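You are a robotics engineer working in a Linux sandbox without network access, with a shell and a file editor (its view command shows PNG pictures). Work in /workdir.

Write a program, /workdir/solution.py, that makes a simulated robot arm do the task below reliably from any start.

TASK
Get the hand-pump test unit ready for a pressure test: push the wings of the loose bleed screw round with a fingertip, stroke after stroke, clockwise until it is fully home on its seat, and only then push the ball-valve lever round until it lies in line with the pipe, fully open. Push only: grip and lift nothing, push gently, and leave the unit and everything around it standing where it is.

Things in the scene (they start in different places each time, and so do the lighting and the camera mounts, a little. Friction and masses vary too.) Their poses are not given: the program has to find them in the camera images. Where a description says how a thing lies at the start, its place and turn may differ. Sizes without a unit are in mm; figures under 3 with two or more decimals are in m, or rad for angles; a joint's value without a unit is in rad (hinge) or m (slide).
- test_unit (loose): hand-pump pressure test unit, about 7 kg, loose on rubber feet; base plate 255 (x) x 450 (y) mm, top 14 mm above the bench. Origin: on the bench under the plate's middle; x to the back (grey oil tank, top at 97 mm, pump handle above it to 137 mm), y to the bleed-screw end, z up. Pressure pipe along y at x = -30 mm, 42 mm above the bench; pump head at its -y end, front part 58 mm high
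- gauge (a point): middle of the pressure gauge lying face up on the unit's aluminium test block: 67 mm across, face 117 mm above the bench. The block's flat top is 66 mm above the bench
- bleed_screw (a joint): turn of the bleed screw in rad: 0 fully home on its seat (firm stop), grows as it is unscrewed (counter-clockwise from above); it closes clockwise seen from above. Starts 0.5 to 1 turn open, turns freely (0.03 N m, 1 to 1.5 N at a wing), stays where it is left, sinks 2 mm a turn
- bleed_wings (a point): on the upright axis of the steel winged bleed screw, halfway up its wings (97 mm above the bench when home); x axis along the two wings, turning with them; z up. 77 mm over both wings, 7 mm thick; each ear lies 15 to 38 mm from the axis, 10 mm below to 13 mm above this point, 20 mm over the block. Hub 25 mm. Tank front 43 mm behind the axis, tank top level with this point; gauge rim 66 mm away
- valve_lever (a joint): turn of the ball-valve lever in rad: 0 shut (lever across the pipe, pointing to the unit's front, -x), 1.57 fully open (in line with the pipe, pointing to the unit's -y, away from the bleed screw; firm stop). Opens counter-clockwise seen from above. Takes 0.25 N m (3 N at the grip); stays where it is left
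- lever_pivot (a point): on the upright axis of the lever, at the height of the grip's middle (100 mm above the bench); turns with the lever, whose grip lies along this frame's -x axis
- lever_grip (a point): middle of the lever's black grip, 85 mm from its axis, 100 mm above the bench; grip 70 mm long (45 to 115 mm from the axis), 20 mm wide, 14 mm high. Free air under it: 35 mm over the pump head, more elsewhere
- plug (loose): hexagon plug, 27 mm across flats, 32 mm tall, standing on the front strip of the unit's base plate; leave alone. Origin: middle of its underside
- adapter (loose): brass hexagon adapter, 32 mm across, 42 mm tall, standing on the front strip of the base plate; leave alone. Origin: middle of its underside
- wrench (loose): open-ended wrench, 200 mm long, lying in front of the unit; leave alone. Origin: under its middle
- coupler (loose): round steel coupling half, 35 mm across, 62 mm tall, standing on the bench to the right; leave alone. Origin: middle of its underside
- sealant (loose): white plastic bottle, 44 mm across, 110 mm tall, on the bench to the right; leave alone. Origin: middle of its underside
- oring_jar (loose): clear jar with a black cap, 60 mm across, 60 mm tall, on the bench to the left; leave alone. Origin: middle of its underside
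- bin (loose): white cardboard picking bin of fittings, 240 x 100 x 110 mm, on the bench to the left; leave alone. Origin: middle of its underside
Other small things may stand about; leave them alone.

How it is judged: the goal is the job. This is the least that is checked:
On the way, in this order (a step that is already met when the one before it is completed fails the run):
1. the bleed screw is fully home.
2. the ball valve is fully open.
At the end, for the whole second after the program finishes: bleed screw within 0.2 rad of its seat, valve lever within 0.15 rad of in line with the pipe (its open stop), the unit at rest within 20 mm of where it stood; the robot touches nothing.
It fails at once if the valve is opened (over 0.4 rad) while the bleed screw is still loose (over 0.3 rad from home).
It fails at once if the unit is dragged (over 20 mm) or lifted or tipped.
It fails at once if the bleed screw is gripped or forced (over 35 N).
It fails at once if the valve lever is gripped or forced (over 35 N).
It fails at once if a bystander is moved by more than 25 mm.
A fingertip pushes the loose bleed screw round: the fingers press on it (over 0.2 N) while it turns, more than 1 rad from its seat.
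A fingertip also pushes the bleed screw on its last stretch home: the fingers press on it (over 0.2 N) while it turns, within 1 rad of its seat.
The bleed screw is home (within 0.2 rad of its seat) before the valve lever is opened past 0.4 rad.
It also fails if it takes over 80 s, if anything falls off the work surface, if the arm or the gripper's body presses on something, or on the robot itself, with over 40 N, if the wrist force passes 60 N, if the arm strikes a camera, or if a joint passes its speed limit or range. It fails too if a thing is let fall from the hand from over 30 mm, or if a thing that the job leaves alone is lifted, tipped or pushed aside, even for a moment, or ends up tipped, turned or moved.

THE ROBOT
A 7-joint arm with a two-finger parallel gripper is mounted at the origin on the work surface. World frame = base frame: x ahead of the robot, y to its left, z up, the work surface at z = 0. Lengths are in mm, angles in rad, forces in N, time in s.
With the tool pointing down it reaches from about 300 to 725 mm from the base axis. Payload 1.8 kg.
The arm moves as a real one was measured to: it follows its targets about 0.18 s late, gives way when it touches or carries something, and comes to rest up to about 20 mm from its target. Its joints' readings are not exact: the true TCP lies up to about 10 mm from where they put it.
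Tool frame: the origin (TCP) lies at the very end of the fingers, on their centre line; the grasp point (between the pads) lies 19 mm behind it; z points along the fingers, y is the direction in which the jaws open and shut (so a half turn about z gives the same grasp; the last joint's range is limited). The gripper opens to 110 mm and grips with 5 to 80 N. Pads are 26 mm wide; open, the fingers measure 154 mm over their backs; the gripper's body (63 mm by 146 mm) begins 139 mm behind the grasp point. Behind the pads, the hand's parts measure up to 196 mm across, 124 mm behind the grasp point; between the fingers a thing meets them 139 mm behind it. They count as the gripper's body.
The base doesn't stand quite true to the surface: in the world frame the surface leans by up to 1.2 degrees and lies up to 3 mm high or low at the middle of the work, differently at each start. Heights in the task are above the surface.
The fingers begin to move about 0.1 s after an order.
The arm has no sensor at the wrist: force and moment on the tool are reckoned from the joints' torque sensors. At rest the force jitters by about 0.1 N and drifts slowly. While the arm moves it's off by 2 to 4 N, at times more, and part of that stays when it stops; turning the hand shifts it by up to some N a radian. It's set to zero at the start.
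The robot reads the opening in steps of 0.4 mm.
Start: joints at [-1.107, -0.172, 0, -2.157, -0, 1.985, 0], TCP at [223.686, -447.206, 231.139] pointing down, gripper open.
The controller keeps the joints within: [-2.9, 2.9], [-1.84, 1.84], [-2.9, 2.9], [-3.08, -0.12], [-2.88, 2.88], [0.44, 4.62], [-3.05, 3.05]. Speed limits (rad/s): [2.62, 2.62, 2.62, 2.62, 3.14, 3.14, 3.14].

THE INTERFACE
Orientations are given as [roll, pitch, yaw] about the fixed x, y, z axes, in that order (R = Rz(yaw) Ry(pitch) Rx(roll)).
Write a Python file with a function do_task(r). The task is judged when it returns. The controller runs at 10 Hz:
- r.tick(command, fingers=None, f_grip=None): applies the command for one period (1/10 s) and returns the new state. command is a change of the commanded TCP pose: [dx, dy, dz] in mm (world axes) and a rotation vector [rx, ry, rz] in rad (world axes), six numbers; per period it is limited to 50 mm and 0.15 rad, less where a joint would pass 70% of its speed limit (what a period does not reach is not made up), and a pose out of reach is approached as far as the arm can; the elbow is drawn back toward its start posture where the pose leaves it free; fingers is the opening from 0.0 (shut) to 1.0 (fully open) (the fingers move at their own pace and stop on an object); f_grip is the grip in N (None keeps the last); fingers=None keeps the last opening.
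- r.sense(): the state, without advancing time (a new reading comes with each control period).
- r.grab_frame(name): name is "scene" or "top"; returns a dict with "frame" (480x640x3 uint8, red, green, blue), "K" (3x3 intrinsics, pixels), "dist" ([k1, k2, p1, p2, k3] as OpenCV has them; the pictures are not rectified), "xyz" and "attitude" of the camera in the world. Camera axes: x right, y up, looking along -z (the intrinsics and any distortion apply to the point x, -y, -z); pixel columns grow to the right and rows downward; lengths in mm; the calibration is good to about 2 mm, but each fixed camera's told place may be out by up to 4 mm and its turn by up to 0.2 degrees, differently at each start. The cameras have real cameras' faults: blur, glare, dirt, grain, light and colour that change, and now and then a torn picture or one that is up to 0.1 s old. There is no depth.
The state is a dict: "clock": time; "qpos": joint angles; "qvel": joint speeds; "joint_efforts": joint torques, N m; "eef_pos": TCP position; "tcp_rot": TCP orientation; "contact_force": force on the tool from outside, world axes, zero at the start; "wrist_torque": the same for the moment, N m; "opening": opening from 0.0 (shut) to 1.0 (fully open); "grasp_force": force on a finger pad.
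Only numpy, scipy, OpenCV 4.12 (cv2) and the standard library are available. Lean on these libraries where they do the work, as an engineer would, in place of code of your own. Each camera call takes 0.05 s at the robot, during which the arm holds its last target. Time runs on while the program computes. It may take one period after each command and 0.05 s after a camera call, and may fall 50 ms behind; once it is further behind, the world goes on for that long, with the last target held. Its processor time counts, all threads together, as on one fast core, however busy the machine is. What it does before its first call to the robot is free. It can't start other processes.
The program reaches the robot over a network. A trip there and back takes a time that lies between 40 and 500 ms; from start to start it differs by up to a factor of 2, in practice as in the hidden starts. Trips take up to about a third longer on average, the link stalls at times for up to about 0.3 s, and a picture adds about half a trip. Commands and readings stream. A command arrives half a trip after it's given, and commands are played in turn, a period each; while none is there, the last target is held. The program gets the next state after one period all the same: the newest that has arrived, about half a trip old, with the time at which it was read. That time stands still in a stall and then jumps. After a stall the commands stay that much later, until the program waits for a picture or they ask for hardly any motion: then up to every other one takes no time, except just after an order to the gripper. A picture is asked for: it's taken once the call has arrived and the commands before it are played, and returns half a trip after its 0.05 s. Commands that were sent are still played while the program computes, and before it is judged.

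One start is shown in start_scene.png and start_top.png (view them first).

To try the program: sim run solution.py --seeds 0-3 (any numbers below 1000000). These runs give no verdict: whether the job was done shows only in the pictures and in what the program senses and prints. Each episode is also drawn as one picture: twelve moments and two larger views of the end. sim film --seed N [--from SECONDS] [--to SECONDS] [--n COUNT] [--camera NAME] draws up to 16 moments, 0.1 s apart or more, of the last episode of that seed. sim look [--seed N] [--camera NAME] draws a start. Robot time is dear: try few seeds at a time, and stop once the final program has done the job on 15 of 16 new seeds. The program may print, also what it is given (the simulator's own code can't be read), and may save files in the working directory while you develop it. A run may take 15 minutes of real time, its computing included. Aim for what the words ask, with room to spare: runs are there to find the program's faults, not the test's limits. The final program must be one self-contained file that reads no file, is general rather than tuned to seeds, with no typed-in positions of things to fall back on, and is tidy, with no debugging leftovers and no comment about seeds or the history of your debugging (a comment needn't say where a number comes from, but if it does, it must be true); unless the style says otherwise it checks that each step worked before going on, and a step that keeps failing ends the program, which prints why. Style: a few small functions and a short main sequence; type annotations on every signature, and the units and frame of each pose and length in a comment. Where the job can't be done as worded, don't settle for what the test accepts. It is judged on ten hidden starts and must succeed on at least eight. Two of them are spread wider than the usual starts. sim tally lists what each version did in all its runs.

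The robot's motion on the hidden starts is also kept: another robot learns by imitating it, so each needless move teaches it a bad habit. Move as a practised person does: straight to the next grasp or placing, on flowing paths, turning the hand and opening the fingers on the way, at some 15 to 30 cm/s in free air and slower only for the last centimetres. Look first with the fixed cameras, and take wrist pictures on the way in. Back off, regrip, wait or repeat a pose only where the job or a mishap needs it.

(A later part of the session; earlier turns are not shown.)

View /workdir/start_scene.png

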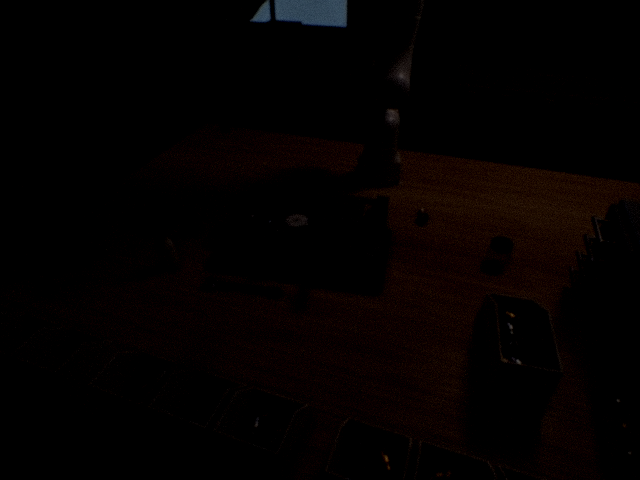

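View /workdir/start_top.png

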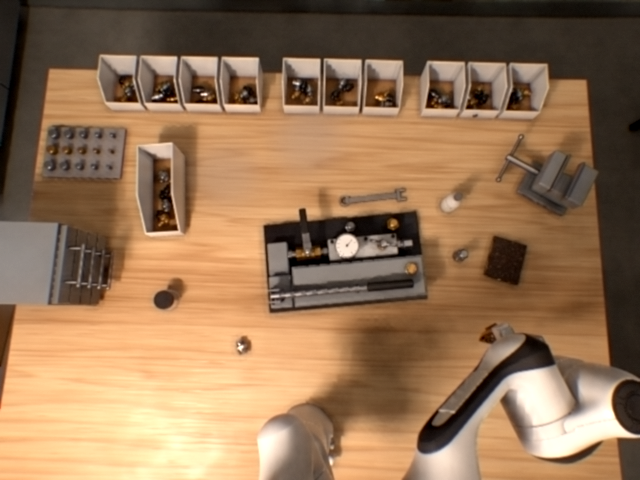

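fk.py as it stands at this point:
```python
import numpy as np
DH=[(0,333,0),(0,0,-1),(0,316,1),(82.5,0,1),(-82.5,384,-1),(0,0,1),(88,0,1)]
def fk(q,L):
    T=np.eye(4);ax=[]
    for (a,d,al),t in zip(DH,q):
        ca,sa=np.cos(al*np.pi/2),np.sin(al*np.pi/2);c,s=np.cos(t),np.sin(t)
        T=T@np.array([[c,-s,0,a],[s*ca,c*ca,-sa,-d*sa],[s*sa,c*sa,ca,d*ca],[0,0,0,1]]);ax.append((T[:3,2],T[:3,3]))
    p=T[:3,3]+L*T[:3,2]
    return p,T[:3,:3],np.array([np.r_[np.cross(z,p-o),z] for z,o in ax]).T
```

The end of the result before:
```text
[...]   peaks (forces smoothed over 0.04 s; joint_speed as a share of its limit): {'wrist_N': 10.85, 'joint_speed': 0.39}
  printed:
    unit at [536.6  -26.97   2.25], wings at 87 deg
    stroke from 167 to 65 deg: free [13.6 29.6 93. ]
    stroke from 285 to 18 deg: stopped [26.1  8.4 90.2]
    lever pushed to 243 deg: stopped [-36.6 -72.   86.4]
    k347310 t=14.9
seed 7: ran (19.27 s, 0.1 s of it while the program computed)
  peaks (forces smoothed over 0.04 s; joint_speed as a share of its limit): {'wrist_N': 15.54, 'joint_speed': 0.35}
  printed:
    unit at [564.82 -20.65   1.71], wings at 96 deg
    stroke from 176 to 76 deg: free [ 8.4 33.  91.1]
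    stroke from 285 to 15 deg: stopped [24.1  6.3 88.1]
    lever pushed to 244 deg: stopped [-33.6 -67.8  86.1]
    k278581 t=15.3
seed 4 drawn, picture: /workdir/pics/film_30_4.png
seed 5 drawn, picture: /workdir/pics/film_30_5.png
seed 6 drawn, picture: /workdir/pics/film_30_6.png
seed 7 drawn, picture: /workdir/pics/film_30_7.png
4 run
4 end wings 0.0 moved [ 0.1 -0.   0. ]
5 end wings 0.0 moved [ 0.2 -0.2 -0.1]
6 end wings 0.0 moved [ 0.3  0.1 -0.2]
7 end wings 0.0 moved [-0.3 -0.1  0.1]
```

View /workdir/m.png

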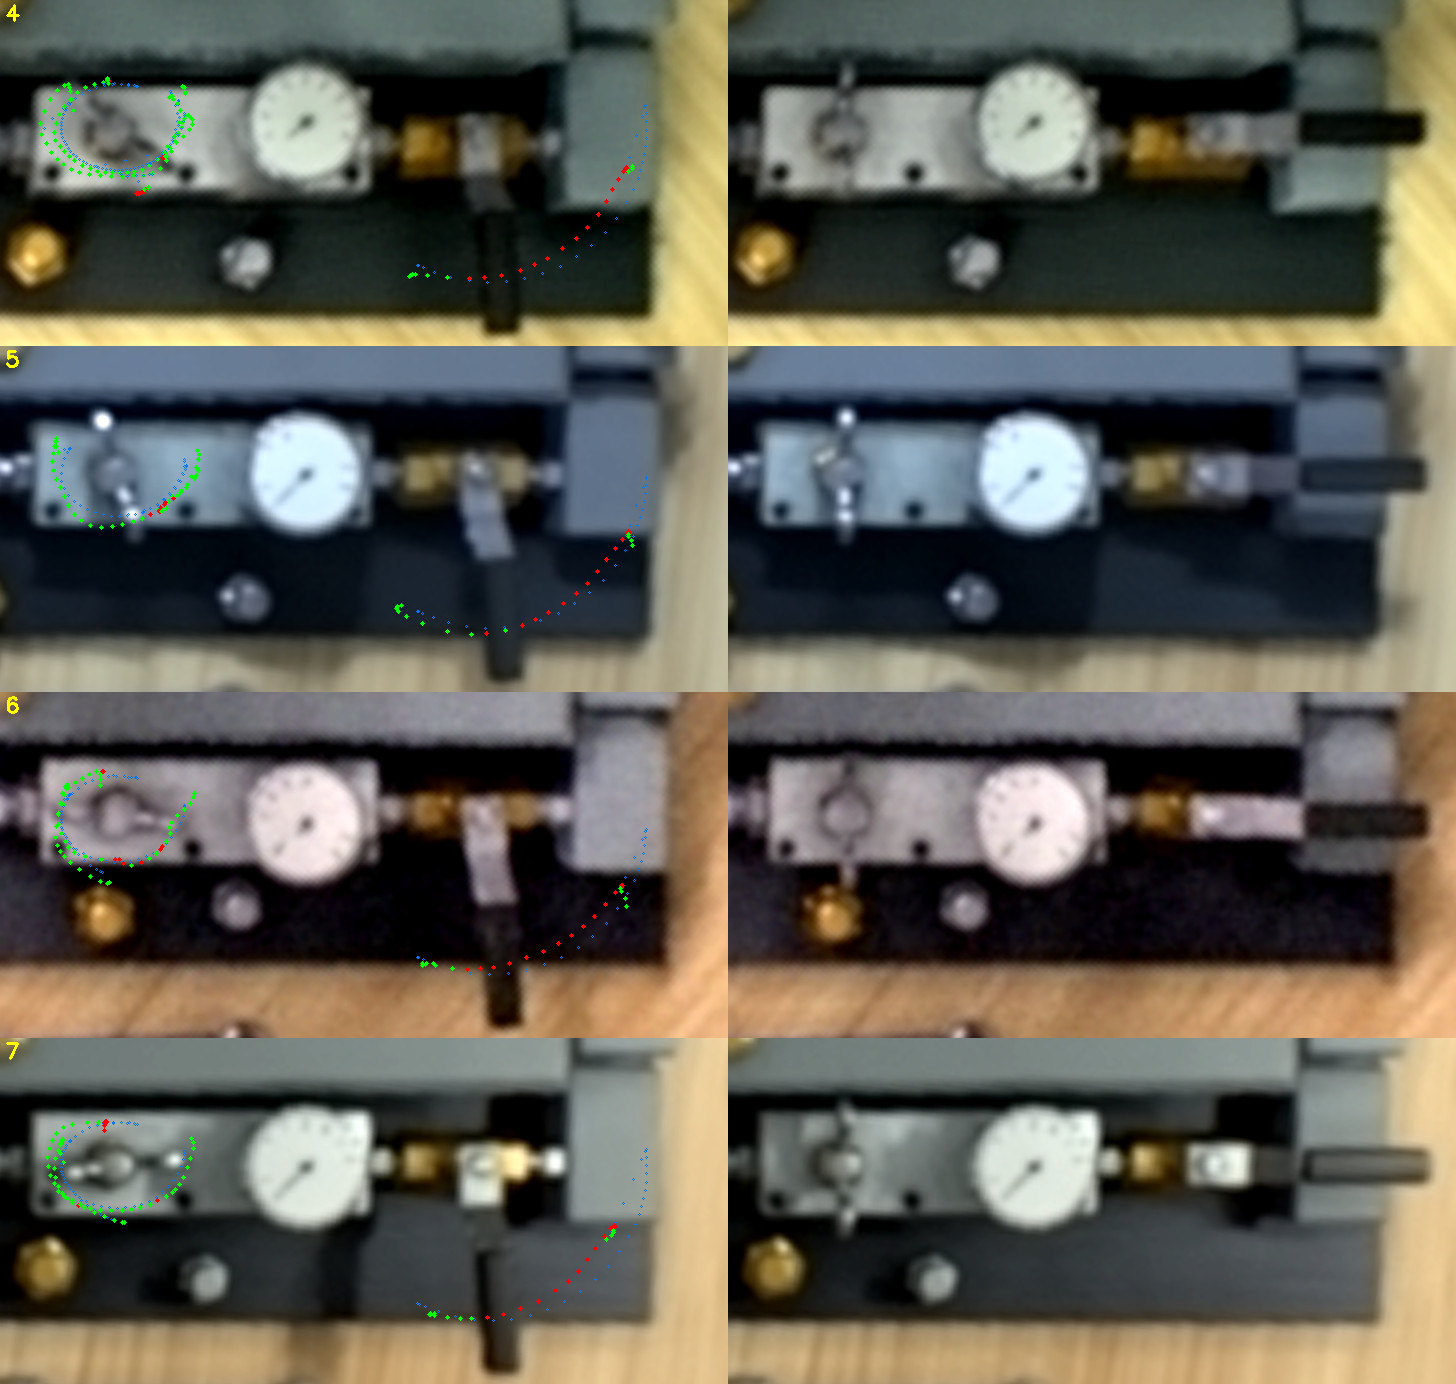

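```bash
cd /workdir; python3 show.py 4 v | sed -n '25,185p'; python3 show.py 7 v | sed -n '85,115p'
```

```text
24 3.05 [-57.   76.1 138.7] [-86.9  76.1 159.2] r32 a246 F [-0.3 -0.1 -0.2] tr [ 5.4 -4.  -0.9] g0.0
25 3.15 [-54.7  76.3 130.9] [-73.7  76.1 151.8] r29 a271 F [0.5 0.6 0.4] tr [ 5.7 -4.2 -1.1] g0.0
26 3.25 [-54.3  76.3 122.9] [-62.6  76.2 143.8] r31 a292 F [ 0.4 -0.1 -0.4] tr [ 5.8 -4.4 -1. ] g0.0
27 3.35 [-54.3  76.3 114.9] [-55.5  76.1 135.4] r34 a303 F [ 1.1 -0.2  0.9] tr [ 6.  -4.4 -0.9] g0.0
28 3.45 [-54.3  76.3 106.9] [-52.9  75.3 126.9] r36 a305 F [ 0.1 -0.8  0. ] tr [ 5.9 -4.4 -0.9] g0.0
29 3.55 [-54.5  76.2  99.4] [-52.4  73.6 119.4] r38 a305 F [-0.2  0.3 -0.3] tr [ 5.6 -4.5 -1. ] g0.0
30 3.65 [-55.6  75.6  93.5] [-52.2  71.6 112.4] r40 a303 F [ 1.   0.2 -0.4] tr [ 4.9 -4.5 -1. ] g0.0
31 3.75 [-58.3  74.5  90.8] [-51.8  69.8 105.6] r42 a302 F [-0.4  1.1  0.3] tr [ 3.9 -4.2 -1. ] g0.0
32 3.85 [-62.2  73.2  90.1] [-52.2  68.6  98.9] r42 a301 F [0.3 0.8 0.1] tr [ 2.6 -3.7 -1. ] g0.0
33 3.95 [-66.5  72.6  90. ] [-54.8  67.9  93.1] r42 a297 F [-0.4  0.9 -0.2] tr [ 1.1 -3.1 -1. ] g0.0
34 3.97 [-70.9  72.6  90. ] [-55.5  67.8  92.3] r42 a296 F [-0.   0.4 -0.4] tr [-0.2 -2.5 -1.2] g0.0
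35 3.97 [-75.3  73.2  90. ] [-55.5  67.8  92.3] r42 a296 F [-0.   0.4 -0.4] tr [-1.6 -1.9 -1.4] g0.0
36 4.25 [-79.6  74.4  90. ] [-67.6  67.8  83.7] r38 a280 F [-0.5 -0.7 -0.3] tr [-2.9 -1.3 -1.5] g0.0
37 4.35 [-83.6  76.2  90. ] [-69.   68.3  83.3] r37 a278 F [-0.5 -1.  -0.2] tr [-3.6 -0.7 -0.3] g0.0
38 4.45 [-87.2  78.8  90. ] [-71.5  69.6  83.2] r36 a274 F [ 0.4 -0.1 -0.4] tr [-4.2 -0.1  1.1] g0.0
39 4.55 [-90.2  82.   90. ] [-74.4  70.4  83.4] r35 a269 F [ 2.7 -0.7 -1.3] tr [-4.6  0.4  2.5] g1.1
40 4.65 [-92.7  85.7  90. ] [-77.3  71.8  83.7] r33 a264 F [ 2.8 -1.1 -1.1] tr [-5.   0.8  3.8] g1.1
41 4.75 [-94.7  89.7  90. ] [-81.6  73.7  84.4] r32 a256 F [ 2.  -1.2 -0.2] tr [-5.2  1.1  5. ] g1.0
42 4.85 [-96.2  93.9  90. ] [-87.1  75.8  85.7] r32 a246 F [ 0.7 -1.4 -0.5] tr [-5.3  1.4  6.2] g0.8
43 4.95 [-97.2  98.3  90. ] [-92.5  78.4  87.2] r32 a235 F [ 0.5 -1.  -0.8] tr [-5.4  1.9  7. ] g0.7
44 5.05 [-97.7 102.7  90. ] [-96.7  81.8  88.8] r32 a226 F [ 0.8 -1.7 -1.4] tr [-5.4  2.7  7.6] g0.9
45 5.15 [-97.7 107.2  90. ] [-99.3  85.9  90.4] r32 a217 F [ 0.3 -1.2 -1.7] tr [-5.3  3.8  7.8] g0.9
46 5.25 [-97.2 111.6  90. ] [-100.4   90.9   92. ] r30 a208 F [-0.9 -2.  -0.2] tr [-5.1  4.9  7.7] g0.8
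47 5.35 [-96.3 116.   90. ] [-100.8   96.6   93.2] r28 a197 F [-1.2 -1.9 -0.8] tr [-4.7  5.8  7.3] g0.7
48 5.45 [-94.8 120.2  90. ] [-101.   102.5   94.1] r27 a185 F [-0.5 -1.2 -0.2] tr [-4.3  6.5  6.7] g0.6
49 5.55 [-92.8 124.2  90. ] [-101.1  108.6   94.6] r27 a172 F [-1.3 -0.6  0.1] tr [-3.9  7.   5.9] g0.3
50 5.65 [-90.3 127.9  90. ] [-100.7  114.9   94.5] r29 a160 F [-1.9 -0.5 -0.9] tr [-3.4  7.5  5. ] g0.5
51 5.75 [-87.3 131.1  90. ] [-99.9 120.8  94.3] r30 a149 F [-1.4  0.2 -0.3] tr [-2.7  8.   4.1] g0.5
52 5.85 [-83.7 133.7  90. ] [-98.6 126.   94.1] r32 a140 F [-1.5 -1.   0.1] tr [-1.8  8.5  3.2] g0.5
53 5.95 [-79.7 135.5  90. ] [-97.  130.7  93.7] r35 a132 F [-2.6 -0.3  0.1] tr [-0.7  9.   2.4] g0.5
54 6.05 [-75.5 136.4  90. ] [-94.7 134.9  93.2] r36 a125 F [-1.  -0.7 -0.8] tr [0.7 9.4 1.7] g0.5
55 6.15 [-71.1 136.2  90. ] [-91.5 138.5  92.5] r38 a118 F [-2.1 -1.2 -1.1] tr [2.3 9.5 1. ] g0.5
56 6.25 [-67.  135.1  90. ] [-87.8 141.8  92.1] r39 a111 F [-1.6 -0.8  0.8] tr [3.9 9.3 0.5] g0.4
57 6.35 [-63.5 133.4  90. ] [-83.2 144.7  92.2] r41 a103 F [-2.7 -1.1  0.3] tr [5.7 8.9 0.1] g0.0
58 6.45 [-61.3 132.   90. ] [-77.9 146.9  92.5] r42 a95 F [-1.   0.7 -0.5] tr [ 7.5  8.2 -0.3] g0.0
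59 6.55 [-60.4 131.3  90. ] [-72.  147.7  92.9] r43 a87 F [-1.6  0.9  0.1] tr [ 9.4  7.1 -0.8] g0.0
60 6.65 [-61.  132.1  90.4] [-65.3 145.8  93.3] r42 a78 F [-1.8 -0.2 -0.2] tr [11.   5.5 -1.4] g0.0
61 6.75 [-63.9 135.2  92.7] [-58.9 142.2  93.2] r40 a68 F [-0.2 -0.6  0.2] tr [12.2  3.7 -2.1] g0.0
62 6.85 [-69.4 141.   99.3] [-54.  138.3  92.1] r39 a59 F [-0.3 -0.  -0.3] tr [12.6  2.  -2.2] g0.0
63 6.95 [-74.5 145.3 110.6] [-51.1 134.8  90.6] r38 a52 F [-0.7  0.   0.1] tr [12.5  0.1 -2.4] g0.0
64 7.05 [-76.9 144.5 123.1] [-50.4 132.5  89. ] r36 a49 F [-0.3  0.1 -0. ] tr [11.8 -1.7 -2.5] g0.0
65 7.15 [-76.8 137.  131.9] [-52.  131.6  88.3] r35 a50 F [-0.5 -0.2 -0.1] tr [10.6 -3.4 -2.3] g0.0
66 7.25 [-75.1 123.7 135.3] [-54.5 131.1  88.9] r33 a53 F [ 0.8 -0.2 -1. ] tr [ 9.6 -4.7 -2. ] g0.0
67 7.35 [-72.5 107.6 135.9] [-58.6 130.6  92.9] r30 a59 F [ 1.   0.9 -2. ] tr [ 8.8 -5.5 -1.8] g0.0
68 7.45 [-70.   91.5 135.7] [-64.6 129.6 102.1] r26 a69 F [-0.7  0.7 -2. ] tr [ 8.2 -5.7 -2.3] g0.0
69 7.55 [-67.9  78.4 133.9] [-68.4 125.5 113.7] r21 a75 F [ 0.2  2.3 -0.8] tr [ 7.  -4.9 -3.8] g0.4
70 7.65 [-66.7  71.1 129.4] [-69.1 116.9 124.5] r13 a67 F [-0.4  1.  -1. ] tr [ 3.9 -3.1 -5.4] g0.0
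71 7.75 [-66.3  68.7 122.5] [-69.1 104.4 133.1] r5 a353 F [ 0.4  0.7 -0. ] tr [ 3.3 -3.9 -3.2] g0.0
72 7.85 [-66.2  68.3 114.7] [-68.3  90.5 137.6] r16 a291 F [-0.2  0.   0.5] tr [ 3.1 -4.5 -2.7] g0.0
73 7.95 [-66.3  68.3 106.8] [-66.5  77.2 136.8] r29 a285 F [0.2 0.1 0.7] tr [ 3.  -4.7 -3.1] g0.0
74 8.05 [-66.5  68.3  99.2] [-65.5  68.6 130.9] r37 a283 F [-0.1 -0.5 -0.2] tr [ 2.6 -4.8 -3.7] g0.0
75 8.15 [-67.7  68.4  93.4] [-65.6  65.3 122.5] r41 a282 F [ 0.2 -0.5 -0.2] tr [ 2.1 -4.6 -3.9] g0.0
76 8.25 [-70.7  68.9  90.7] [-66.7  65.4 114.3] r40 a281 F [ 0.4 -0.1  0.8] tr [ 1.5 -4.3 -3.9] g0.0
77 8.35 [-74.6  69.9  90.1] [-67.5  66.1 107. ] r39 a280 F [-0.4  0.4  0.3] tr [ 1.1 -3.8 -4. ] g0.2
78 8.45 [-78.5  71.8  90. ] [-68.5  65.3 101.3] r40 a278 F [-2.1  0.8  1.5] tr [ 0.9 -3.4 -4.1] g1.4
79 8.55 [-82.2  74.3  90. ] [-70.   64.1  97. ] r41 a276 F [-1.4 -0.7  1.6] tr [ 0.7 -2.7 -4.1] g1.2
80 8.65 [-85.6  77.2  90. ] [-72.2  64.   92.7] r41 a272 F [-1.5 -1.7  0.9] tr [ 0.5 -1.7 -4.2] g0.6
81 8.75 [-88.8  80.3  90. ] [-75.4  65.9  87.7] r39 a268 F [-1.8 -0.7 -0.4] tr [ 0.  -0.7 -4.5] g0.1
82 8.85 [-91.6  83.8  90. ] [-78.9  69.3  82.5] r36 a262 F [-1.6 -0.8 -0.8] tr [-0.5 -0.  -4. ] g0.0
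83 8.95 [-93.8  87.7  90. ] [-82.5  73.   79.3] r33 a255 F [-1.  -1.   0.1] tr [-0.7  0.4 -2.5] g0.0
84 9.05 [-95.5  91.8  90. ] [-85.7  76.4  78.6] r31 a248 F [-1.1 -0.8 -0.5] tr [-0.8  0.6 -0.3] g0.2
85 9.15 [-96.7  96.1  90. ] [-88.5  79.3  79.4] r30 a241 F [ 0.5 -0.5  0.5] tr [-0.8  0.7  2. ] g0.0
86 9.25 [-97.5 100.5  90. ] [-91.6  83.4  80.4] r28 a231 F [-0.2 -0.3  0.1] tr [-0.8  0.8  4.1] g0.0
87 9.35 [-97.7 104.9  90. ] [-94.8  87.7  81.6] r27 a220 F [-1.1 -0.2 -0.4] tr [-0.8  0.9  6. ] g0.0
88 9.45 [-97.5 109.4  90. ] [-97.4  91.7  83.4] r27 a210 F [-1.  -1.   0.6] tr [-0.8  1.1  7.7] g0.0
89 9.55 [-96.8 113.8  90. ] [-98.5  95.8  85.6] r26 a200 F [-0.4 -0.8 -0.1] tr [-0.6  1.4  9. ] g0.0
90 9.65 [-95.6 118.1  90. ] [-98.8 100.1  87.9] r25 a191 F [ 0.2 -2.  -0.1] tr [-0.4  1.7  9.9] g0.0
91 9.75 [-93.8 122.2  90. ] [-99.  104.3  90.1] r25 a182 F [-0.7 -1.3 -1. ] tr [-0.3  2.  10.3] g0.0
92 9.85 [-91.6 126.1  90. ] [-99.1 108.3  92.1] r25 a173 F [-0.6 -1.2 -0.8] tr [-0.1  2.2 10.3] g0.0
93 9.95 [-88.8 129.5  90. ] [-98.8 112.2  93.8] r26 a164 F [-0.7 -0.7 -0.6] tr [0.1 2.4 9.8] g0.0
94 10.05 [-85.5 132.5  90. ] [-98.1 116.2  95. ] r27 a155 F [-0.8  0.6 -1.2] tr [0.4 2.6 9.1] g0.0
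95 10.15 [-81.7 134.7  90. ] [-96.7 120.4  95.8] r27 a146 F [-1.6 -0.4  0.3] tr [0.7 2.8 8.1] g0.0
96 10.25 [-77.6 136.   90. ] [-94.8 124.8  96.3] r29 a136 F [-1.2 -0.2 -0.5] tr [1.  3.  6.9] g0.0
97 10.35 [-73.3 136.4  90. ] [-92.5 128.8  96.3] r30 a128 F [-2.1 -0.5  0.3] tr [1.4 3.1 5.7] g0.5
98 10.45 [-68.9 135.7  90. ] [-90.3 131.8  96.3] r31 a121 F [-2.9 -0.3  0.6] tr [1.9 3.2 4.4] g0.5
99 10.55 [-64.9 134.   90. ] [-87.4 134.3  96.3] r32 a115 F [-1.9 -0.7  0.5] tr [2.4 3.2 3.1] g0.5
100 10.65 [-61.3 131.5  90. ] [-84.4 136.8  96.3] r33 a108 F [-2.1 -0.9 -0.5] tr [3.  3.2 1.9] g0.5
101 10.75 [-58.2 128.4  90. ] [-81.2 139.2  96.3] r35 a102 F [-2.7  0.5 -1. ] tr [3.6 3.  0.6] g0.5
102 10.85 [-55.6 124.8  90. ] [-76.8 139.9  96.3] r35 a95 F [-2.6  0.9  0.2] tr [ 4.3  2.7 -0.6] g0.5
103 10.95 [-53.5 120.8  90. ] [-71.8 139.1  95.8] r34 a86 F [-1.2  1.3  0.4] tr [ 5.   2.3 -1.9] g0.6
104 11.05 [-52.  116.7  90. ] [-66.9 137.3  94.6] r33 a78 F [-1.7  0.8  0.9] tr [ 5.3  1.9 -3. ] g0.7
105 11.15 [-50.9 112.3  90. ] [-62.5 134.6  93.3] r32 a69 F [-1.7  1.9  1.3] tr [ 5.5  1.5 -4. ] g1.1
106 11.25 [-50.4 107.9  90. ] [-58.6 131.1  92. ] r30 a60 F [-1.3  2.7  0.9] tr [ 5.6  1.1 -4.6] g0.8
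107 11.35 [-50.3 103.4  90. ] [-55.  127.3  90.8] r29 a49 F [-1.6  1.9  1.3] tr [ 5.6  0.8 -5. ] g0.7
108 11.45 [-50.6  99.2  90. ] [-52.2 122.8  89.5] r28 a39 F [-0.4  2.1  0.9] tr [ 5.6  0.4 -5.2] g0.7
109 11.55 [-51.1  96.   90. ] [-50.4 118.   88.2] r27 a29 F [-0.7  1.6 -0.1] tr [ 5.5 -0.  -5.1] g0.7
110 11.65 [-51.4  94.5  90. ] [-49.2 113.1  87. ] r26 a18 F [ 0.2  1.3 -0.5] tr [ 5.3 -0.4 -4.7] g0.7
111 11.75 [-51.4  94.1  90. ] [-48.6 110.6  85.7] r26 a12 F [-1.5  7.1  3.4] tr [ 5.1 -0.7 -4.1] g3.8
112 11.85 [-51.3  95.1  90.2] [-48.4 110.5  84.6] r26 a12 F [-1.3  8.5  4.7] tr [ 5.1 -0.7 -4.1] g4.6
113 11.95 [-50.9  99.4  91.4] [-48.4 110.4  84.5] r26 a12 F [-1.5  8.9  4.3] tr [ 5.1 -0.7 -4.1] g4.8
114 12.05 [-50.2 107.1  96.5] [-48.4 110.3  84.5] r26 a12 F [-0.9  9.1  4.1] tr [ 5.1 -0.7 -4.1] g5.0
115 12.15 [-50.  113.  107.4] [-48.5 110.3  84.6] r26 a12 F [-0.5  9.   3.5] tr [ 5.1 -0.7 -4.1] g4.9
116 12.25 [-51.8 114.7 120.9] [-48.5 110.3  84.6] r26 a12 F [-0.4  8.6  3.4] tr [ 5.1 -0.7 -4.1] g4.7
117 12.35 [-57.6 112.2 131. ] [-48.4 110.6  84.5] r26 a12 F [-1.8  6.   3.3] tr [ 5.1 -0.7 -4.1] g3.4
118 12.45 [-68.5 105.8 135.1] [-48.4 111.1  84.8] r26 a13 F [-0.3  1.5 -1.8] tr [ 5.1 -0.7 -4.1] g0.9
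119 12.55 [-81.6  97.6 135.5] [-47.5 110.9  87.7] r27 a13 F [-0.1  1.3 -2.7] tr [ 5.8 -1.8 -2.1] g0.8
120 12.65 [-92.4  90.8 133.7] [-46.9 110.7  95.4] r28 a12 F [ 0.8  0.9 -1.3] tr [ 6.2 -2.9 -0.5] g0.5
121 12.75 [-98.1  87.2 128.8] [-50.2 110.3 106.7] r24 a13 F [-0.1  2.1 -1.9] tr [ 6.3 -3.8 -0.1] g0.8
122 12.85 [-99.7  86.2 121.7] [-56.5 105.7 118.3] r18 a2 F [-0.1  1.  -0.7] tr [ 6.  -3.5 -0.4] g0.0
123 12.95 [-100.    86.   113.9] [-66.9  97.  127.2] r11 a312 F [-0.2  0.6  0.8] tr [ 5.4 -1.6 -0.3] g0.0
124 13.05 [-100.    86.   105.9] [-80.   86.9 131.3] r19 a252 F [-0.5  0.8  0.2] tr [ 3.8 -1.3  1.3] g0.0
125 13.15 [-100.    86.3   98.4] [-92.2  79.6 130.5] r31 a234 F [-0.3 -0.8  0.4] tr [ 1.8 -1.   2. ] g0.0
126 13.25 [-100.2   87.7   92.9] [-100.9   78.9  126.7] r37 a224 F [-0.3 -1.3  0.2] tr [-0.1 -0.7  1.8] g0.0
127 13.35 [-100.5   90.8   90.5] [-104.7   83.   121.1] r38 a216 F [0.3 0.5 0.1] tr [-1.   0.7  1.5] g0.0
128 13.45 [-100.6   95.    90. ] [-106.1   86.1  114.5] r37 a210 F [ 0.   0.2 -0.9] tr [-0.8  1.8  1.4] g0.0
129 13.55 [-100.3   99.5   90. ] [-106.9   88.2  107.4] r37 a207 F [-0.3 -0.4 -1.2] tr [0.  2.7 1.5] g0.0
130 13.65 [-99.5 103.9  90. ] [-108.4   90.1  101.3] r37 a203 F [-4.1 -0.6  5.9] tr [1.3 3.5 1.5] g3.9
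131 13.75 [-99.9 103.2  90.8] [-109.5   90.8   99.3] r38 a202 F [-4.7 -1.6  6.5] tr [1.3 3.5 1.5] g4.2
132 13.85 [-101.2  100.1   94.4] [-109.8   91.3   98.8] r38 a201 F [-4.5 -2.8  5.8] tr [1.3 3.5 1.5] g4.0
133 13.95 [-103.6   94.   103.5] [-109.9   91.9   98.6] r38 a200 F [-5.2 -4.   4.9] tr [1.3 3.5 1.5] g4.0
134 14.05 [-104.6   87.9  116.3] [-110.2   93.4   98.1] r38 a198 F [-5.9 -4.5  5.1] tr [1.3 3.5 1.5] g4.1
135 14.15 [-100.8   83.8  127.9] [-110.5   94.8   97.8] r38 a196 F [-5.3 -3.6  3.7] tr [1.3 3.5 1.5] g3.4
136 14.25 [-90.3  80.1 134. ] [-110.5   94.7   97.9] r38 a196 F [-4.5 -3.1  2.4] tr [1.3 3.5 1.5] g3.0
137 14.35 [-76.4  76.4 135.2] [-110.2   93.6   98.8] r38 a198 F [-4.2  1.  -0.8] tr [1.3 3.5 1.5] g2.0
138 14.45 [-65.1  73.6 133.1] [-108.1   90.5  103.1] r37 a203 F [-0.9  0.7 -2.6] tr [1.3 3.5 1.5] g0.2
139 14.55 [-60.1  72.4 127.5] [-102.7   83.4  113.5] r36 a217 F [-0.9 -0.7 -1.3] tr [1.4 4.6 1.8] g0.0
140 14.65 [-59.1  72.1 120. ] [-94.7  77.5 126. ] r34 a233 F [-0.2  0.1 -0.4] tr [0.4 4.9 2.1] g0.0
141 14.75 [-59.   72.1 112.1] [-83.6  73.7 135.9] r33 a253 F [-1.  -0.6 -0.2] tr [-0.5  5.4  3. ] g0.0
142 14.85 [-59.1  72.1 104.2] [-70.8  71.5 139.6] r34 a275 F [0.  0.6 0.2] tr [-1.   6.1  2.8] g0.0
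143 14.95 [-59.6  71.9  97.1] [-60.5  71.2 136.6] r36 a292 F [ 0.1 -0.9 -0.5] tr [-1.6  6.5  1.7] g0.0
144 15.05 [-61.3  71.6  92.3] [-56.4  73.3 128.6] r36 a299 F [-0.  -0.5  0.2] tr [-2.5  6.2  0.9] g0.0
145 15.15 [-64.7  71.1  90.4] [-57.3  75.9 119.2] r34 a300 F [-0.2  0.3 -1. ] tr [-2.9  5.5  0.7] g0.0
146 15.25 [-68.9  71.   90. ] [-57.8  76.7 111.1] r33 a300 F [ 0.3  0.2 -1.6] tr [-2.5  4.7  0.7] g0.0
147 15.35 [-73.2  71.8  90. ] [-57.1  76.  104.3] r34 a300 F [0.  0.6 0.2] tr [-2.   3.9  0.8] g0.0
148 15.45 [-77.4  73.1  90. ] [-57.2  75.4  98. ] r34 a300 F [1.2 1.  0.7] tr [-1.7  3.1  0.8] g0.0
149 15.55 [-81.5  75.   90. ] [-58.8  74.4  93.5] r34 a296 F [ 2.  -0.9  0.7] tr [-1.5  2.3  0.8] g1.0
150 15.65 [-85.3  77.3  90. ] [-61.   72.6  91.5] r35 a292 F [ 3.  -0.5  2. ] tr [-1.3  1.7  1. ] g1.1
151 15.75 [-88.6  80.2  90. ] [-65.   71.   89.9] r35 a285 F [ 3.2 -0.9  0.2] tr [-1.3  1.7  1. ] g1.2
152 15.85 [-91.4  83.7  90. ] [-71.5  71.2  88.4] r34 a274 F [ 0.6 -0.6  0.7] tr [-1.3  1.7  1.1] g0.5
153 15.95 [-93.7  87.5  90. ] [-78.8  74.   86.6] r31 a261 F [ 0.6  0.3 -1.3] tr [-1.3  1.8  1.5] g0.0
154 16.05 [-95.4  91.6  90. ] [-84.8  77.8  85.5] r29 a248 F [ 0.3  0.3 -0.9] tr [-1.3  1.7  2.1] g0.0
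155 16.15 [-96.7  95.9  90. ] [-87.8  79.4  85.9] r29 a242 F [ 0.2 -0.8 -0.6] tr [-1.3  1.6  3. ] g1.0
156 16.25 [-97.4 100.3  90. ] [-89.3  79.6  87.1] r30 a239 F [ 0.  -2.1 -3.1] tr [-1.3  1.6  3.9] g1.8
157 16.35 [-97.7 104.7  90. ] [-90.2  79.8  88. ] r30 a237 F [ 0.4 -4.6 -3.4] tr [-1.3  1.6  3.9] g2.7
158 16.45 [-97.5 109.2  90. ] [-90.5  80.   88.6] r30 a237 F [ 1.3 -6.7 -4.1] tr [-1.3  1.6  3.9] g3.8
159 16.55 [-96.8 113.6  90. ] [-90.5  80.1  88.9] r30 a236 F [ 1.9 -8.6 -5. ] tr [-1.3  1.6  3.9] g4.8
160 16.65 [-95.6 117.9  90. ] [-90.6  80.2  89.2] r30 a236 F [  2.5 -10.5  -6.4] tr [-1.3  1.6  3.9] g5.6
161 16.75 [-95.4 116.8  90.1] [-90.6  80.3  89.5] r30 a236 F [  2.2 -12.3  -6.8] tr [-1.3  1.6  3.9] g6.4
162 16.85 [-94.5 111.9  90.8] [-90.6  80.5  89.8] r30 a236 F [  2.2 -13.9  -7.5] tr [-1.3  1.6  3.9] g7.1
163 16.95 [-92.3 100.9  92.9] [-90.7  80.6  90. ] r30 a236 F [  1.8 -14.7  -7.8] tr [-1.3  1.6  3.9] g7.7
164 17.05 [-89.7  88.6  98.1] [-90.7  80.7  90.3] r29 a235 F [  2.3 -15.   -8.2] tr [-1.3  1.6  3.9] g8.0
165 17.15 [-87.6  80.5 108.1] [-90.8  80.7  90.6] r30 a235 F [  1.4 -14.   -7.4] tr [-1.3  1.6  3.9] g7.5
166 17.25 [-86.4  75.5 120.9] [-90.7  80.2  90.9] r30 a236 F [  0.  -10.6  -6.6] tr [-1.3  1.6  3.9] g5.8
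167 17.35 [-86.5  68.  131. ] [-90.4  79.6  92. ] r30 a237 F [-0.5 -4.6 -4.5] tr [-1.3  1.6  3.9] g3.2
168 17.45 [-88.1  55.1 135.1] [-90.2  79.2  95.3] r30 a238 F [ 0.8 -1.2 -2.6] tr [-1.3  1.6  3.9] g0.9
169 17.55 [-90.6  39.1 135.9] [-89.9  78.4 102.2] r31 a239 F [ 0.4  1.  -2. ] tr [-2.2  2.7  4.9] g0.0
170 17.65 [-93.2  22.3 136. ] [-87.7  75.1 112.6] r33 a245 F [ 0.7  0.4 -1.1] tr [-2.6  3.6  5.6] g0.0
171 17.75 [-95.8   5.5 136. ] [-84.8  69.6 124.3] r37 a253 F [ 0.5  0.6 -0.9] tr [-3.   4.1  5.8] g0.0
172 17.85 [-98.4 -11.2 136. ] [-84.1  61.2 134.8] r45 a257 F [0.5 1.8 0.3] tr [-3.6  4.1  6.1] g0.0
173 17.95 [-101.   -27.9  135.9] [-87.3  48.8 141.8] r58 a257 F [0.4 0.9 0.3] tr [-4.   3.6  5.8] g0.0
174 18.05 [-103.4  -43.2  135.2] [-92.4  33.5 144.8] r74 a256 F [-1.1  0.4  0.7] tr [-4.3  3.4  4.5] g0.0
175 18.15 [-105.1  -54.1  132.4] [-97.2  17.3 144.9] r91 a255 F [-0.3  0.2 -0.7] tr [-4.1  3.5  2.7] g0.0
176 18.25 [-105.8  -58.7  126.6] [-100.9    1.   143.7] r123 a125 F [-0.1 -0.  -0.5] tr [-3.6  3.8  1. ] g0.0
177 18.35 [-105.9  -59.6  119. ] [-104.1  -15.3  142.1] r113 a131 F [ 0.3 -0.7 -0.3] tr [-3.   4.5 -0.6] g0.0
178 18.45 [-105.9  -59.6  111. ] [-106.9  -31.1  140.3] r103 a138 F [0.2 0.9 0.2] tr [-2.2  5.2 -1.8] g0.0
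179 18.55 [-106.   -59.7  103.1] [-109.   -45.2  137. ] r96 a145 F [-0.9 -0.   0.5] tr [-1.4  5.8 -2.7] g0.0
180 18.65 [-106.2  -60.2   95.5] [-110.2  -54.8  131. ] r92 a151 F [-0.2  0.   0.3] tr [-0.7  6.6 -3.2] g0.0
181 18.75 [-107.3  -62.7   89.6] [-110.7  -57.7  122.3] r91 a152 F [0.3 0.1 0.8] tr [ 0.   7.3 -3.2] g0.0
182 18.85 [-109.7  -69.    86.8] [-111.3  -56.3  112.7] r92 a152 F [ 0.6 -0.1 -1.4] tr [ 0.9  7.9 -3.2] g0.0
183 18.95 [-112.5  -78.    86.1] [-111.9  -55.1  103.7] r93 a151 F [ 0.6 -0.2 -0.7] tr [ 2.1  8.2 -3.2] g0.0
184 19.05 [-114.5  -88.    86. ] [-111.3  -55.6   95.8] r93 a151 F [ 0.4  0.1 -0.6] tr [ 3.5  8.5 -3.2] g0.0
84 9.00 [-51.9 116.4  90. ] [-53.3 135.1  90.9] r37 a56 F [ 1.5  3.2 -1.5] tr [7.  1.8 2.7] g1.0
85 9.09 [-50.9 112.1  90. ] [-51.5 129.9  91.8] r34 a48 F [ 1.2  2.6 -1.9] tr [7.  1.8 2.7] g0.8
86 9.20 [-50.4 107.7  90. ] [-50.6 122.1  92.7] r29 a36 F [ 0.5  2.4 -0.8] tr [7.9 0.9 2.4] g0.6
87 9.29 [-50.3 103.2  90. ] [-50.6 115.8  92.9] r26 a25 F [-0.   2.9 -0.9] tr [8.2 0.4 1.8] g0.6
88 9.40 [-50.6  99.   90. ] [-50.2 111.2  92.1] r25 a15 F [-0.8  9.3  2.2] tr [8.3 0.2 1.2] g4.3
89 9.50 [-51.1  95.8  90. ] [-50.  111.3  89.7] r25 a15 F [ 0.2 10.2  3.6] tr [8.3 0.2 1.2] g4.3
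90 9.60 [-51.4  94.4  90. ] [-49.9 111.3  88.1] r25 a15 F [ 1.2 10.7  4.2] tr [8.3 0.2 1.2] g5.0
91 9.69 [-51.3  95.4  90.3] [-49.8 111.3  87.5] r25 a15 F [ 0.1 11.9  5. ] tr [8.3 0.2 1.2] g5.5
92 9.80 [-51.2  99.7  91.9] [-49.8 111.3  87.5] r25 a15 F [-0.2 11.9  4.5] tr [8.3 0.2 1.2] g5.6
93 9.89 [-51.  107.4  97.8] [-49.8 111.5  87.4] r25 a15 F [ 0.1 11.1  4.9] tr [8.3 0.2 1.2] g5.2
94 10.00 [-51.2 113.3 109. ] [-50.1 111.9  87.4] r25 a16 F [1.8 8.1 2.9] tr [8.3 0.2 1.2] g3.8
95 10.09 [-52.2 113.9 122.2] [-50.5 112.6  88. ] r25 a18 F [ 1.2  3.7 -1.7] tr [8.3 0.2 1.2] g1.3
96 10.19 [-54.5 107.9 131.6] [-52.3 112.5  92.3] r23 a19 F [ 0.4  4.1 -4.4] tr [8.3 0.2 1.2] g1.3
97 10.30 [-58.5  95.6 135.3] [-54.8 112.3 102. ] r21 a21 F [ 0.2  3.8 -2.7] tr [8.3 0.2 1.2] g1.5
98 10.40 [-63.3  80.1 135.9] [-57.1 109.2 113.8] r17 a14 F [ 0.7  3.3 -2.4] tr [8.3 0.2 1.2] g0.0
99 10.50 [-68.2  63.8 136. ] [-61.8  94.4 127.7] r16 a319 F [ 0.2  0.6 -0.5] tr [8.3 0.2 1.2] g0.0
100 10.60 [-73.2  47.6 136. ] [-65.6  78.8 138.6] r28 a288 F [ 0.   0.6 -0. ] tr [8.3 0.7 2.7] g0.0
101 10.70 [-78.1  31.3 136. ] [-68.9  63.4 143.6] r42 a277 F [-0.7  0.5 -0.3] tr [8.3 1.1 2.2] g0.0
102 10.80 [-83.1  15.1 136. ] [-72.   47.6 144.2] r57 a272 F [0.5 0.5 0.1] tr [8.2 1.2 0.7] g0.0
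103 10.89 [-88.1  -1.2 136. ] [-74.6  32.3 142.6] r73 a270 F [ 0.7 -0.5  0. ] tr [ 8.2  1.  -0.9] g0.0
104 11.00 [-93.  -17.4 136. ] [-78.   14.  139.7] r91 a268 F [ 0.7 -1.  -0.8] tr [ 8.2  0.3 -2.3] g0.0
105 11.10 [-97.9 -33.2 135.8] [-82.1  -2.5 136.9] r110 a118 F [-0.5  0.2 -0.6] tr [ 8.1 -0.7 -3. ] g0.0
106 11.20 [-102.1  -47.   134.5] [-87.3 -18.6 134.6] r100 a125 F [-0.1 -0.1  0.1] tr [ 8.  -1.9 -3.2] g0.0
107 11.30 [-104.7  -55.7  130.8] [-93.4 -34.1 133. ] r91 a134 F [ 0.  -0.7  0.3] tr [ 8.  -3.1 -2.9] g0.0
108 11.37 [-105.7  -59.   124.4] [-97.6 -43.8 132. ] r88 a140 F [-0.9 -0.5 -0.2] tr [ 7.9 -4.  -2.4] g0.0
109 11.37 [-105.9  -59.6  116.7] [-97.6 -43.8 132. ] r88 a140 F [-0.7 -0.4 -0.2] tr [ 7.9 -4.7 -1.8] g0.0
110 11.37 [-105.9  -59.6  108.8] [-97.6 -43.8 132. ] r88 a140 F [-0.5 -0.3 -0.1] tr [ 7.9 -5.3 -1.2] g0.0
111 11.70 [-106.   -59.8  100.9] [-111.1  -71.3  118. ] r86 a161 F [-0.3 -0.6  0.1] tr [ 7.8 -6.  -0.7] g0.0
112 11.80 [-106.4  -60.7   93.6] [-111.6  -72.6  115.4] r86 a161 F [-0.  -0.4  0.5] tr [ 5.4 -5.3 -0.9] g0.0
113 11.90 [-107.9  -64.1   88.5] [-111.6  -72.2  113.4] r86 a161 F [ 0.8 -0.   0.1] tr [ 2.6 -4.6 -0.9] g0.0
114 11.93 [-110.5  -71.3   86.4] [-111.6  -72.   112.7] r86 a161 F [-0.2 -0.1  0.1] tr [-0.  -3.8 -1. ] g0.0
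```

```bash
cd /workdir; which gcc cc g++; cat > fit.py <<'E'
import pickle,numpy as np
from fk import DH
from scipy.spatial.transform import Rotation as Rot
np.set_printoptions(precision=3,suppress=True,linewidth=200)
MASS=[4.97,.647,3.23,3.59,1.23,1.67,2.3]
COM=np.array([[0,0,-.05],[0,-.03,0],[.028,.039,-.067],[-.053,.104,.027],[-.012,.041,-.038],[.06,-.014,-.01],[0,0,.15]])
def kin(q):
    T=np.eye(4);Z=[];O=[];M=np.zeros((7,7))
    for k,((a,d,al),t) in enumerate(zip(DH,q)):
        a/=1e3;d/=1e3;ca,sa=np.cos(al*np.pi/2),np.sin(al*np.pi/2);c,s=np.cos(t),np.sin(t)
        T=T@np.array([[c,-s,0,a],[s*ca,c*ca,-sa,-d*sa],[s*sa,c*sa,ca,d*ca],[0,0,0,1]]);Z.append(T[:3,2]);O.append(T[:3,3])
        pc=T[:3,:3]@COM[k]+T[:3,3];Jv=np.cross(Z,pc-np.array(O));M[:k+1,:k+1]+=MASS[k]*Jv@Jv.T+.015*np.array(Z)@np.array(Z).T
    p=T[:3,3]+.3483*T[:3,2];Z=np.array(Z)
    return p,T[:3,:3],np.vstack([np.cross(Z,p-np.array(O)).T,Z.T]),M
def ik(q,p,R,n=3):
    q=q.copy();idx=[0,1,3,4,5,6]
    for _ in range(n):
        p0,R0,J,_=kin(q);q[idx]+=np.linalg.solve(J[:,idx],np.r_[p-p0,Rot.from_matrix(R@R0.T).as_rotvec()])
    return q
def segs():
    out=[]
    log,_=pickle.load(open('ex1.pkl','rb'))
    out.append([(c,y,s) for c,y,s in log[58:183]])
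    for sd in (3,4,5,6,7):
        d=pickle.load(open(f'runs/s{sd}.pkl','rb'));yaw=d['log'][0]['s']['tcp_rot'][2];off=.6 if sd==3 else .4
        gy=(d['pose'][2]+off)%np.pi-np.pi/2-off;L=[]
        for i,l in enumerate(d['log']):
            yaw+=np.clip(.3*(gy-yaw),-.11,.11)
            if l['s']['grasp_force']>2.2: break
            L.append((l['target'],yaw,l['s']))
        c=np.array([l[2]['clock'] for l in L]);bad=np.flatnonzero(abs(np.diff(c)-.1)>.03)
        print(sd,len(L),bad)
        out.append(L[:bad[0]] if len(bad) else L)
    return out
KQ=np.array([40,30,50,25,35,25,10.]);KD=np.array([4,6,5,5,3,2,1.])
def mats(J,R,M,P):
    # P (B,n)
    f=P[:,:7];Jf=np.repeat(J[None],len(P),0);z=R[:,2]
    Jf[:,:3]+=P[:,7,None,None]*np.cross(J[3:].T,-z).T
    kx=np.c_[np.repeat(750*P[:,8:9],3,1),np.repeat(15*P[:,9:10],3,1)];dx=np.c_[np.repeat(37*P[:,10:11],3,1),np.repeat(2*P[:,11:12],3,1)]
    K=np.einsum('bki,bk,bkj->bij',Jf,kx,Jf)+P[:,12,None,None]*np.diag(KQ)
    D=np.einsum('bki,bk,bkj->bij',Jf,dx,Jf)+P[:,13,None,None]*np.diag(KD)
    return K,D,M+P[:,14,None,None]*np.diag([1,1,1,1,.4,.4,.4])
H=.01
def advance(q,v,qd,K,D,M,f,ext=0):
    A=M/H+D+H*K;b=np.einsum('bij,bj->bi',M/H,v)+np.einsum('bij,bj->bi',K,qd-q)+ext
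    v=v.copy()
    for _ in range(3):
        for j in range(7):
            r=b[:,j]-np.einsum('bj,bj->b',A[:,j],v)+A[:,j,j]*v[:,j]
            v[:,j]=np.sign(r)*np.maximum(abs(r)-f[:,j],0)/A[:,j,j]
    return q+H*v,v
def prep(L):
    o=[]
    q3=np.array([l[2]['qpos'][2] for l in L]);q3=np.r_[q3[3:],q3[-1],q3[-1],q3[-1]]
    for (c,y,s),t in zip(L,q3):
        q=s['qpos'].copy();p,R,J,M=kin(q);q[2]=t
        o.append((ik(q,c/1e3,Rot.from_euler('xyz',[np.pi,0,y]).as_matrix()),s['qpos'],J,R,M))
    return o
def run(S,P,k):
    B=len(P);q=np.tile(S[0][1],(B,1));v=0*q;QD=np.array([s[0] for s in S]);res=[]
    for i,(qd,qm,J,R,M) in enumerate(S):
        res.append((q-qm)@J.T*[1e3,1e3,1e3,100,100,30]);K,D,Mm=mats(J,R,M,P)
        for n in range(10):
            t=np.clip(i+n/10-P[:,15+k]*10,0,len(S)-1.001);j=t.astype(int);w=(t-j)[:,None]
            q,v=advance(q,v,QD[j]*(1-w)+QD[j+1]*w,K,D,Mm,P[:,:7])
    return np.stack(res,1)
if __name__=='__main__':
    SS=[prep(L) for L in segs()]
    p0=np.r_[.8,1.3,.8,1.3,.5,.4,.3,.2413,1,1,1,1,1,1,.3,[.13]*len(SS)];p=p0.copy();sc=np.r_[[.3]*7,.1,[.4]*6,.2,[.05]*len(SS)]
    for it in range(9):
        P=np.vstack([p,p+np.diag(sc*.1)]);rs=[run(S,P,k) for k,S in enumerate(SS)]
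        r=np.hstack([x.reshape(len(P),-1) for x in rs]);Jr=(r[1:]-r[0]).T/.1
        print(it,np.sqrt((r[0]**2).mean()),p)
        p=np.maximum(p-sc*np.linalg.solve(Jr.T@Jr+(10+40)*np.eye(len(p)),Jr.T@r[0]+10*(p-p0)/sc),.01)
    for x in rs: print(np.sqrt((x[0]**2).mean(0)),x[0].mean(0))
    np.save('arm.npy',p)
E
time python3 fit.py
```

```text
3 120 []
4 111 [33 34 35]
5 80 [31 32]
6 64 []
7 88 []
0 3.4833149477543333 [0.8   1.3   0.8   1.3   0.5   0.4   0.3   0.241 1.    1.    1.    1.    1.    1.    0.3   0.13  0.13  0.13  0.13  0.13  0.13 ]
1 1.6208573606655403 [1.116 1.274 0.703 1.23  0.655 0.462 0.381 0.282 0.756 0.641 1.43  0.78  1.049 1.332 0.116 0.136 0.146 0.151 0.116 0.135 0.132]
2 1.428390242146681 [1.203 1.249 0.704 1.114 0.614 0.547 0.407 0.292 0.626 0.396 1.009 0.589 1.056 1.171 0.14  0.139 0.144 0.148 0.113 0.132 0.129]
3 1.406927626850849 [1.19  1.178 0.713 1.028 0.572 0.503 0.367 0.297 0.565 0.212 0.975 0.366 1.05  1.182 0.168 0.133 0.139 0.143 0.108 0.127 0.124]
4 1.396719981692896 [1.158 1.093 0.709 0.958 0.534 0.475 0.309 0.298 0.533 0.16  0.95  0.27  1.002 1.171 0.169 0.129 0.135 0.138 0.103 0.122 0.119]
5 1.3910668214676387 [1.123 1.037 0.695 0.912 0.499 0.445 0.274 0.299 0.512 0.115 0.94  0.21  0.955 1.137 0.159 0.126 0.131 0.135 0.1   0.119 0.116]
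6 1.3874776479671016 [1.087 0.992 0.678 0.871 0.471 0.421 0.246 0.3   0.495 0.1   0.93  0.185 0.908 1.094 0.14  0.123 0.129 0.133 0.098 0.117 0.114]
7 1.3852095453832804 [1.059 0.964 0.663 0.845 0.449 0.403 0.23  0.301 0.486 0.085 0.929 0.167 0.874 1.064 0.128 0.122 0.128 0.131 0.097 0.115 0.113]
8 1.3842185149003854 [1.044 0.95  0.653 0.832 0.439 0.395 0.221 0.302 0.481 0.08  0.928 0.159 0.859 1.049 0.123 0.121 0.127 0.131 0.096 0.115 0.112]
[0.84  1.043 3.542 0.138 0.659 0.177] [ 0.459  0.635  3.449 -0.033 -0.612 -0.129]
[2.063 1.608 2.174 0.461 0.421 0.239] [-0.354  0.216  1.779 -0.288 -0.142 -0.054]
[0.964 0.758 1.487 0.603 0.193 0.282] [-0.548  0.415  1.197 -0.524  0.049  0.108]
[0.548 0.818 1.621 0.872 0.212 0.287] [-0.122 -0.119  1.359 -0.802 -0.107 -0.022]
[1.169 1.259 2.602 0.544 0.437 0.269] [-0.109  0.11   2.346 -0.501 -0.291 -0.149]
[2.486 1.156 2.002 0.611 0.441 0.248] [-0.691 -0.107  1.734 -0.516 -0.105 -0.051]
which: no gcc in (/usr/local/sbin:/usr/local/bin:/usr/sbin:/usr/bin:/sbin:/bin)
which: no cc in (/usr/local/sbin:/usr/local/bin:/usr/sbin:/usr/bin:/sbin:/bin)
which: no g++ in (/usr/local/sbin:/usr/local/bin:/usr/sbin:/usr/bin:/sbin:/bin)

real	0m8.844s
user	0m9.289s
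sys	0m0.095s
```

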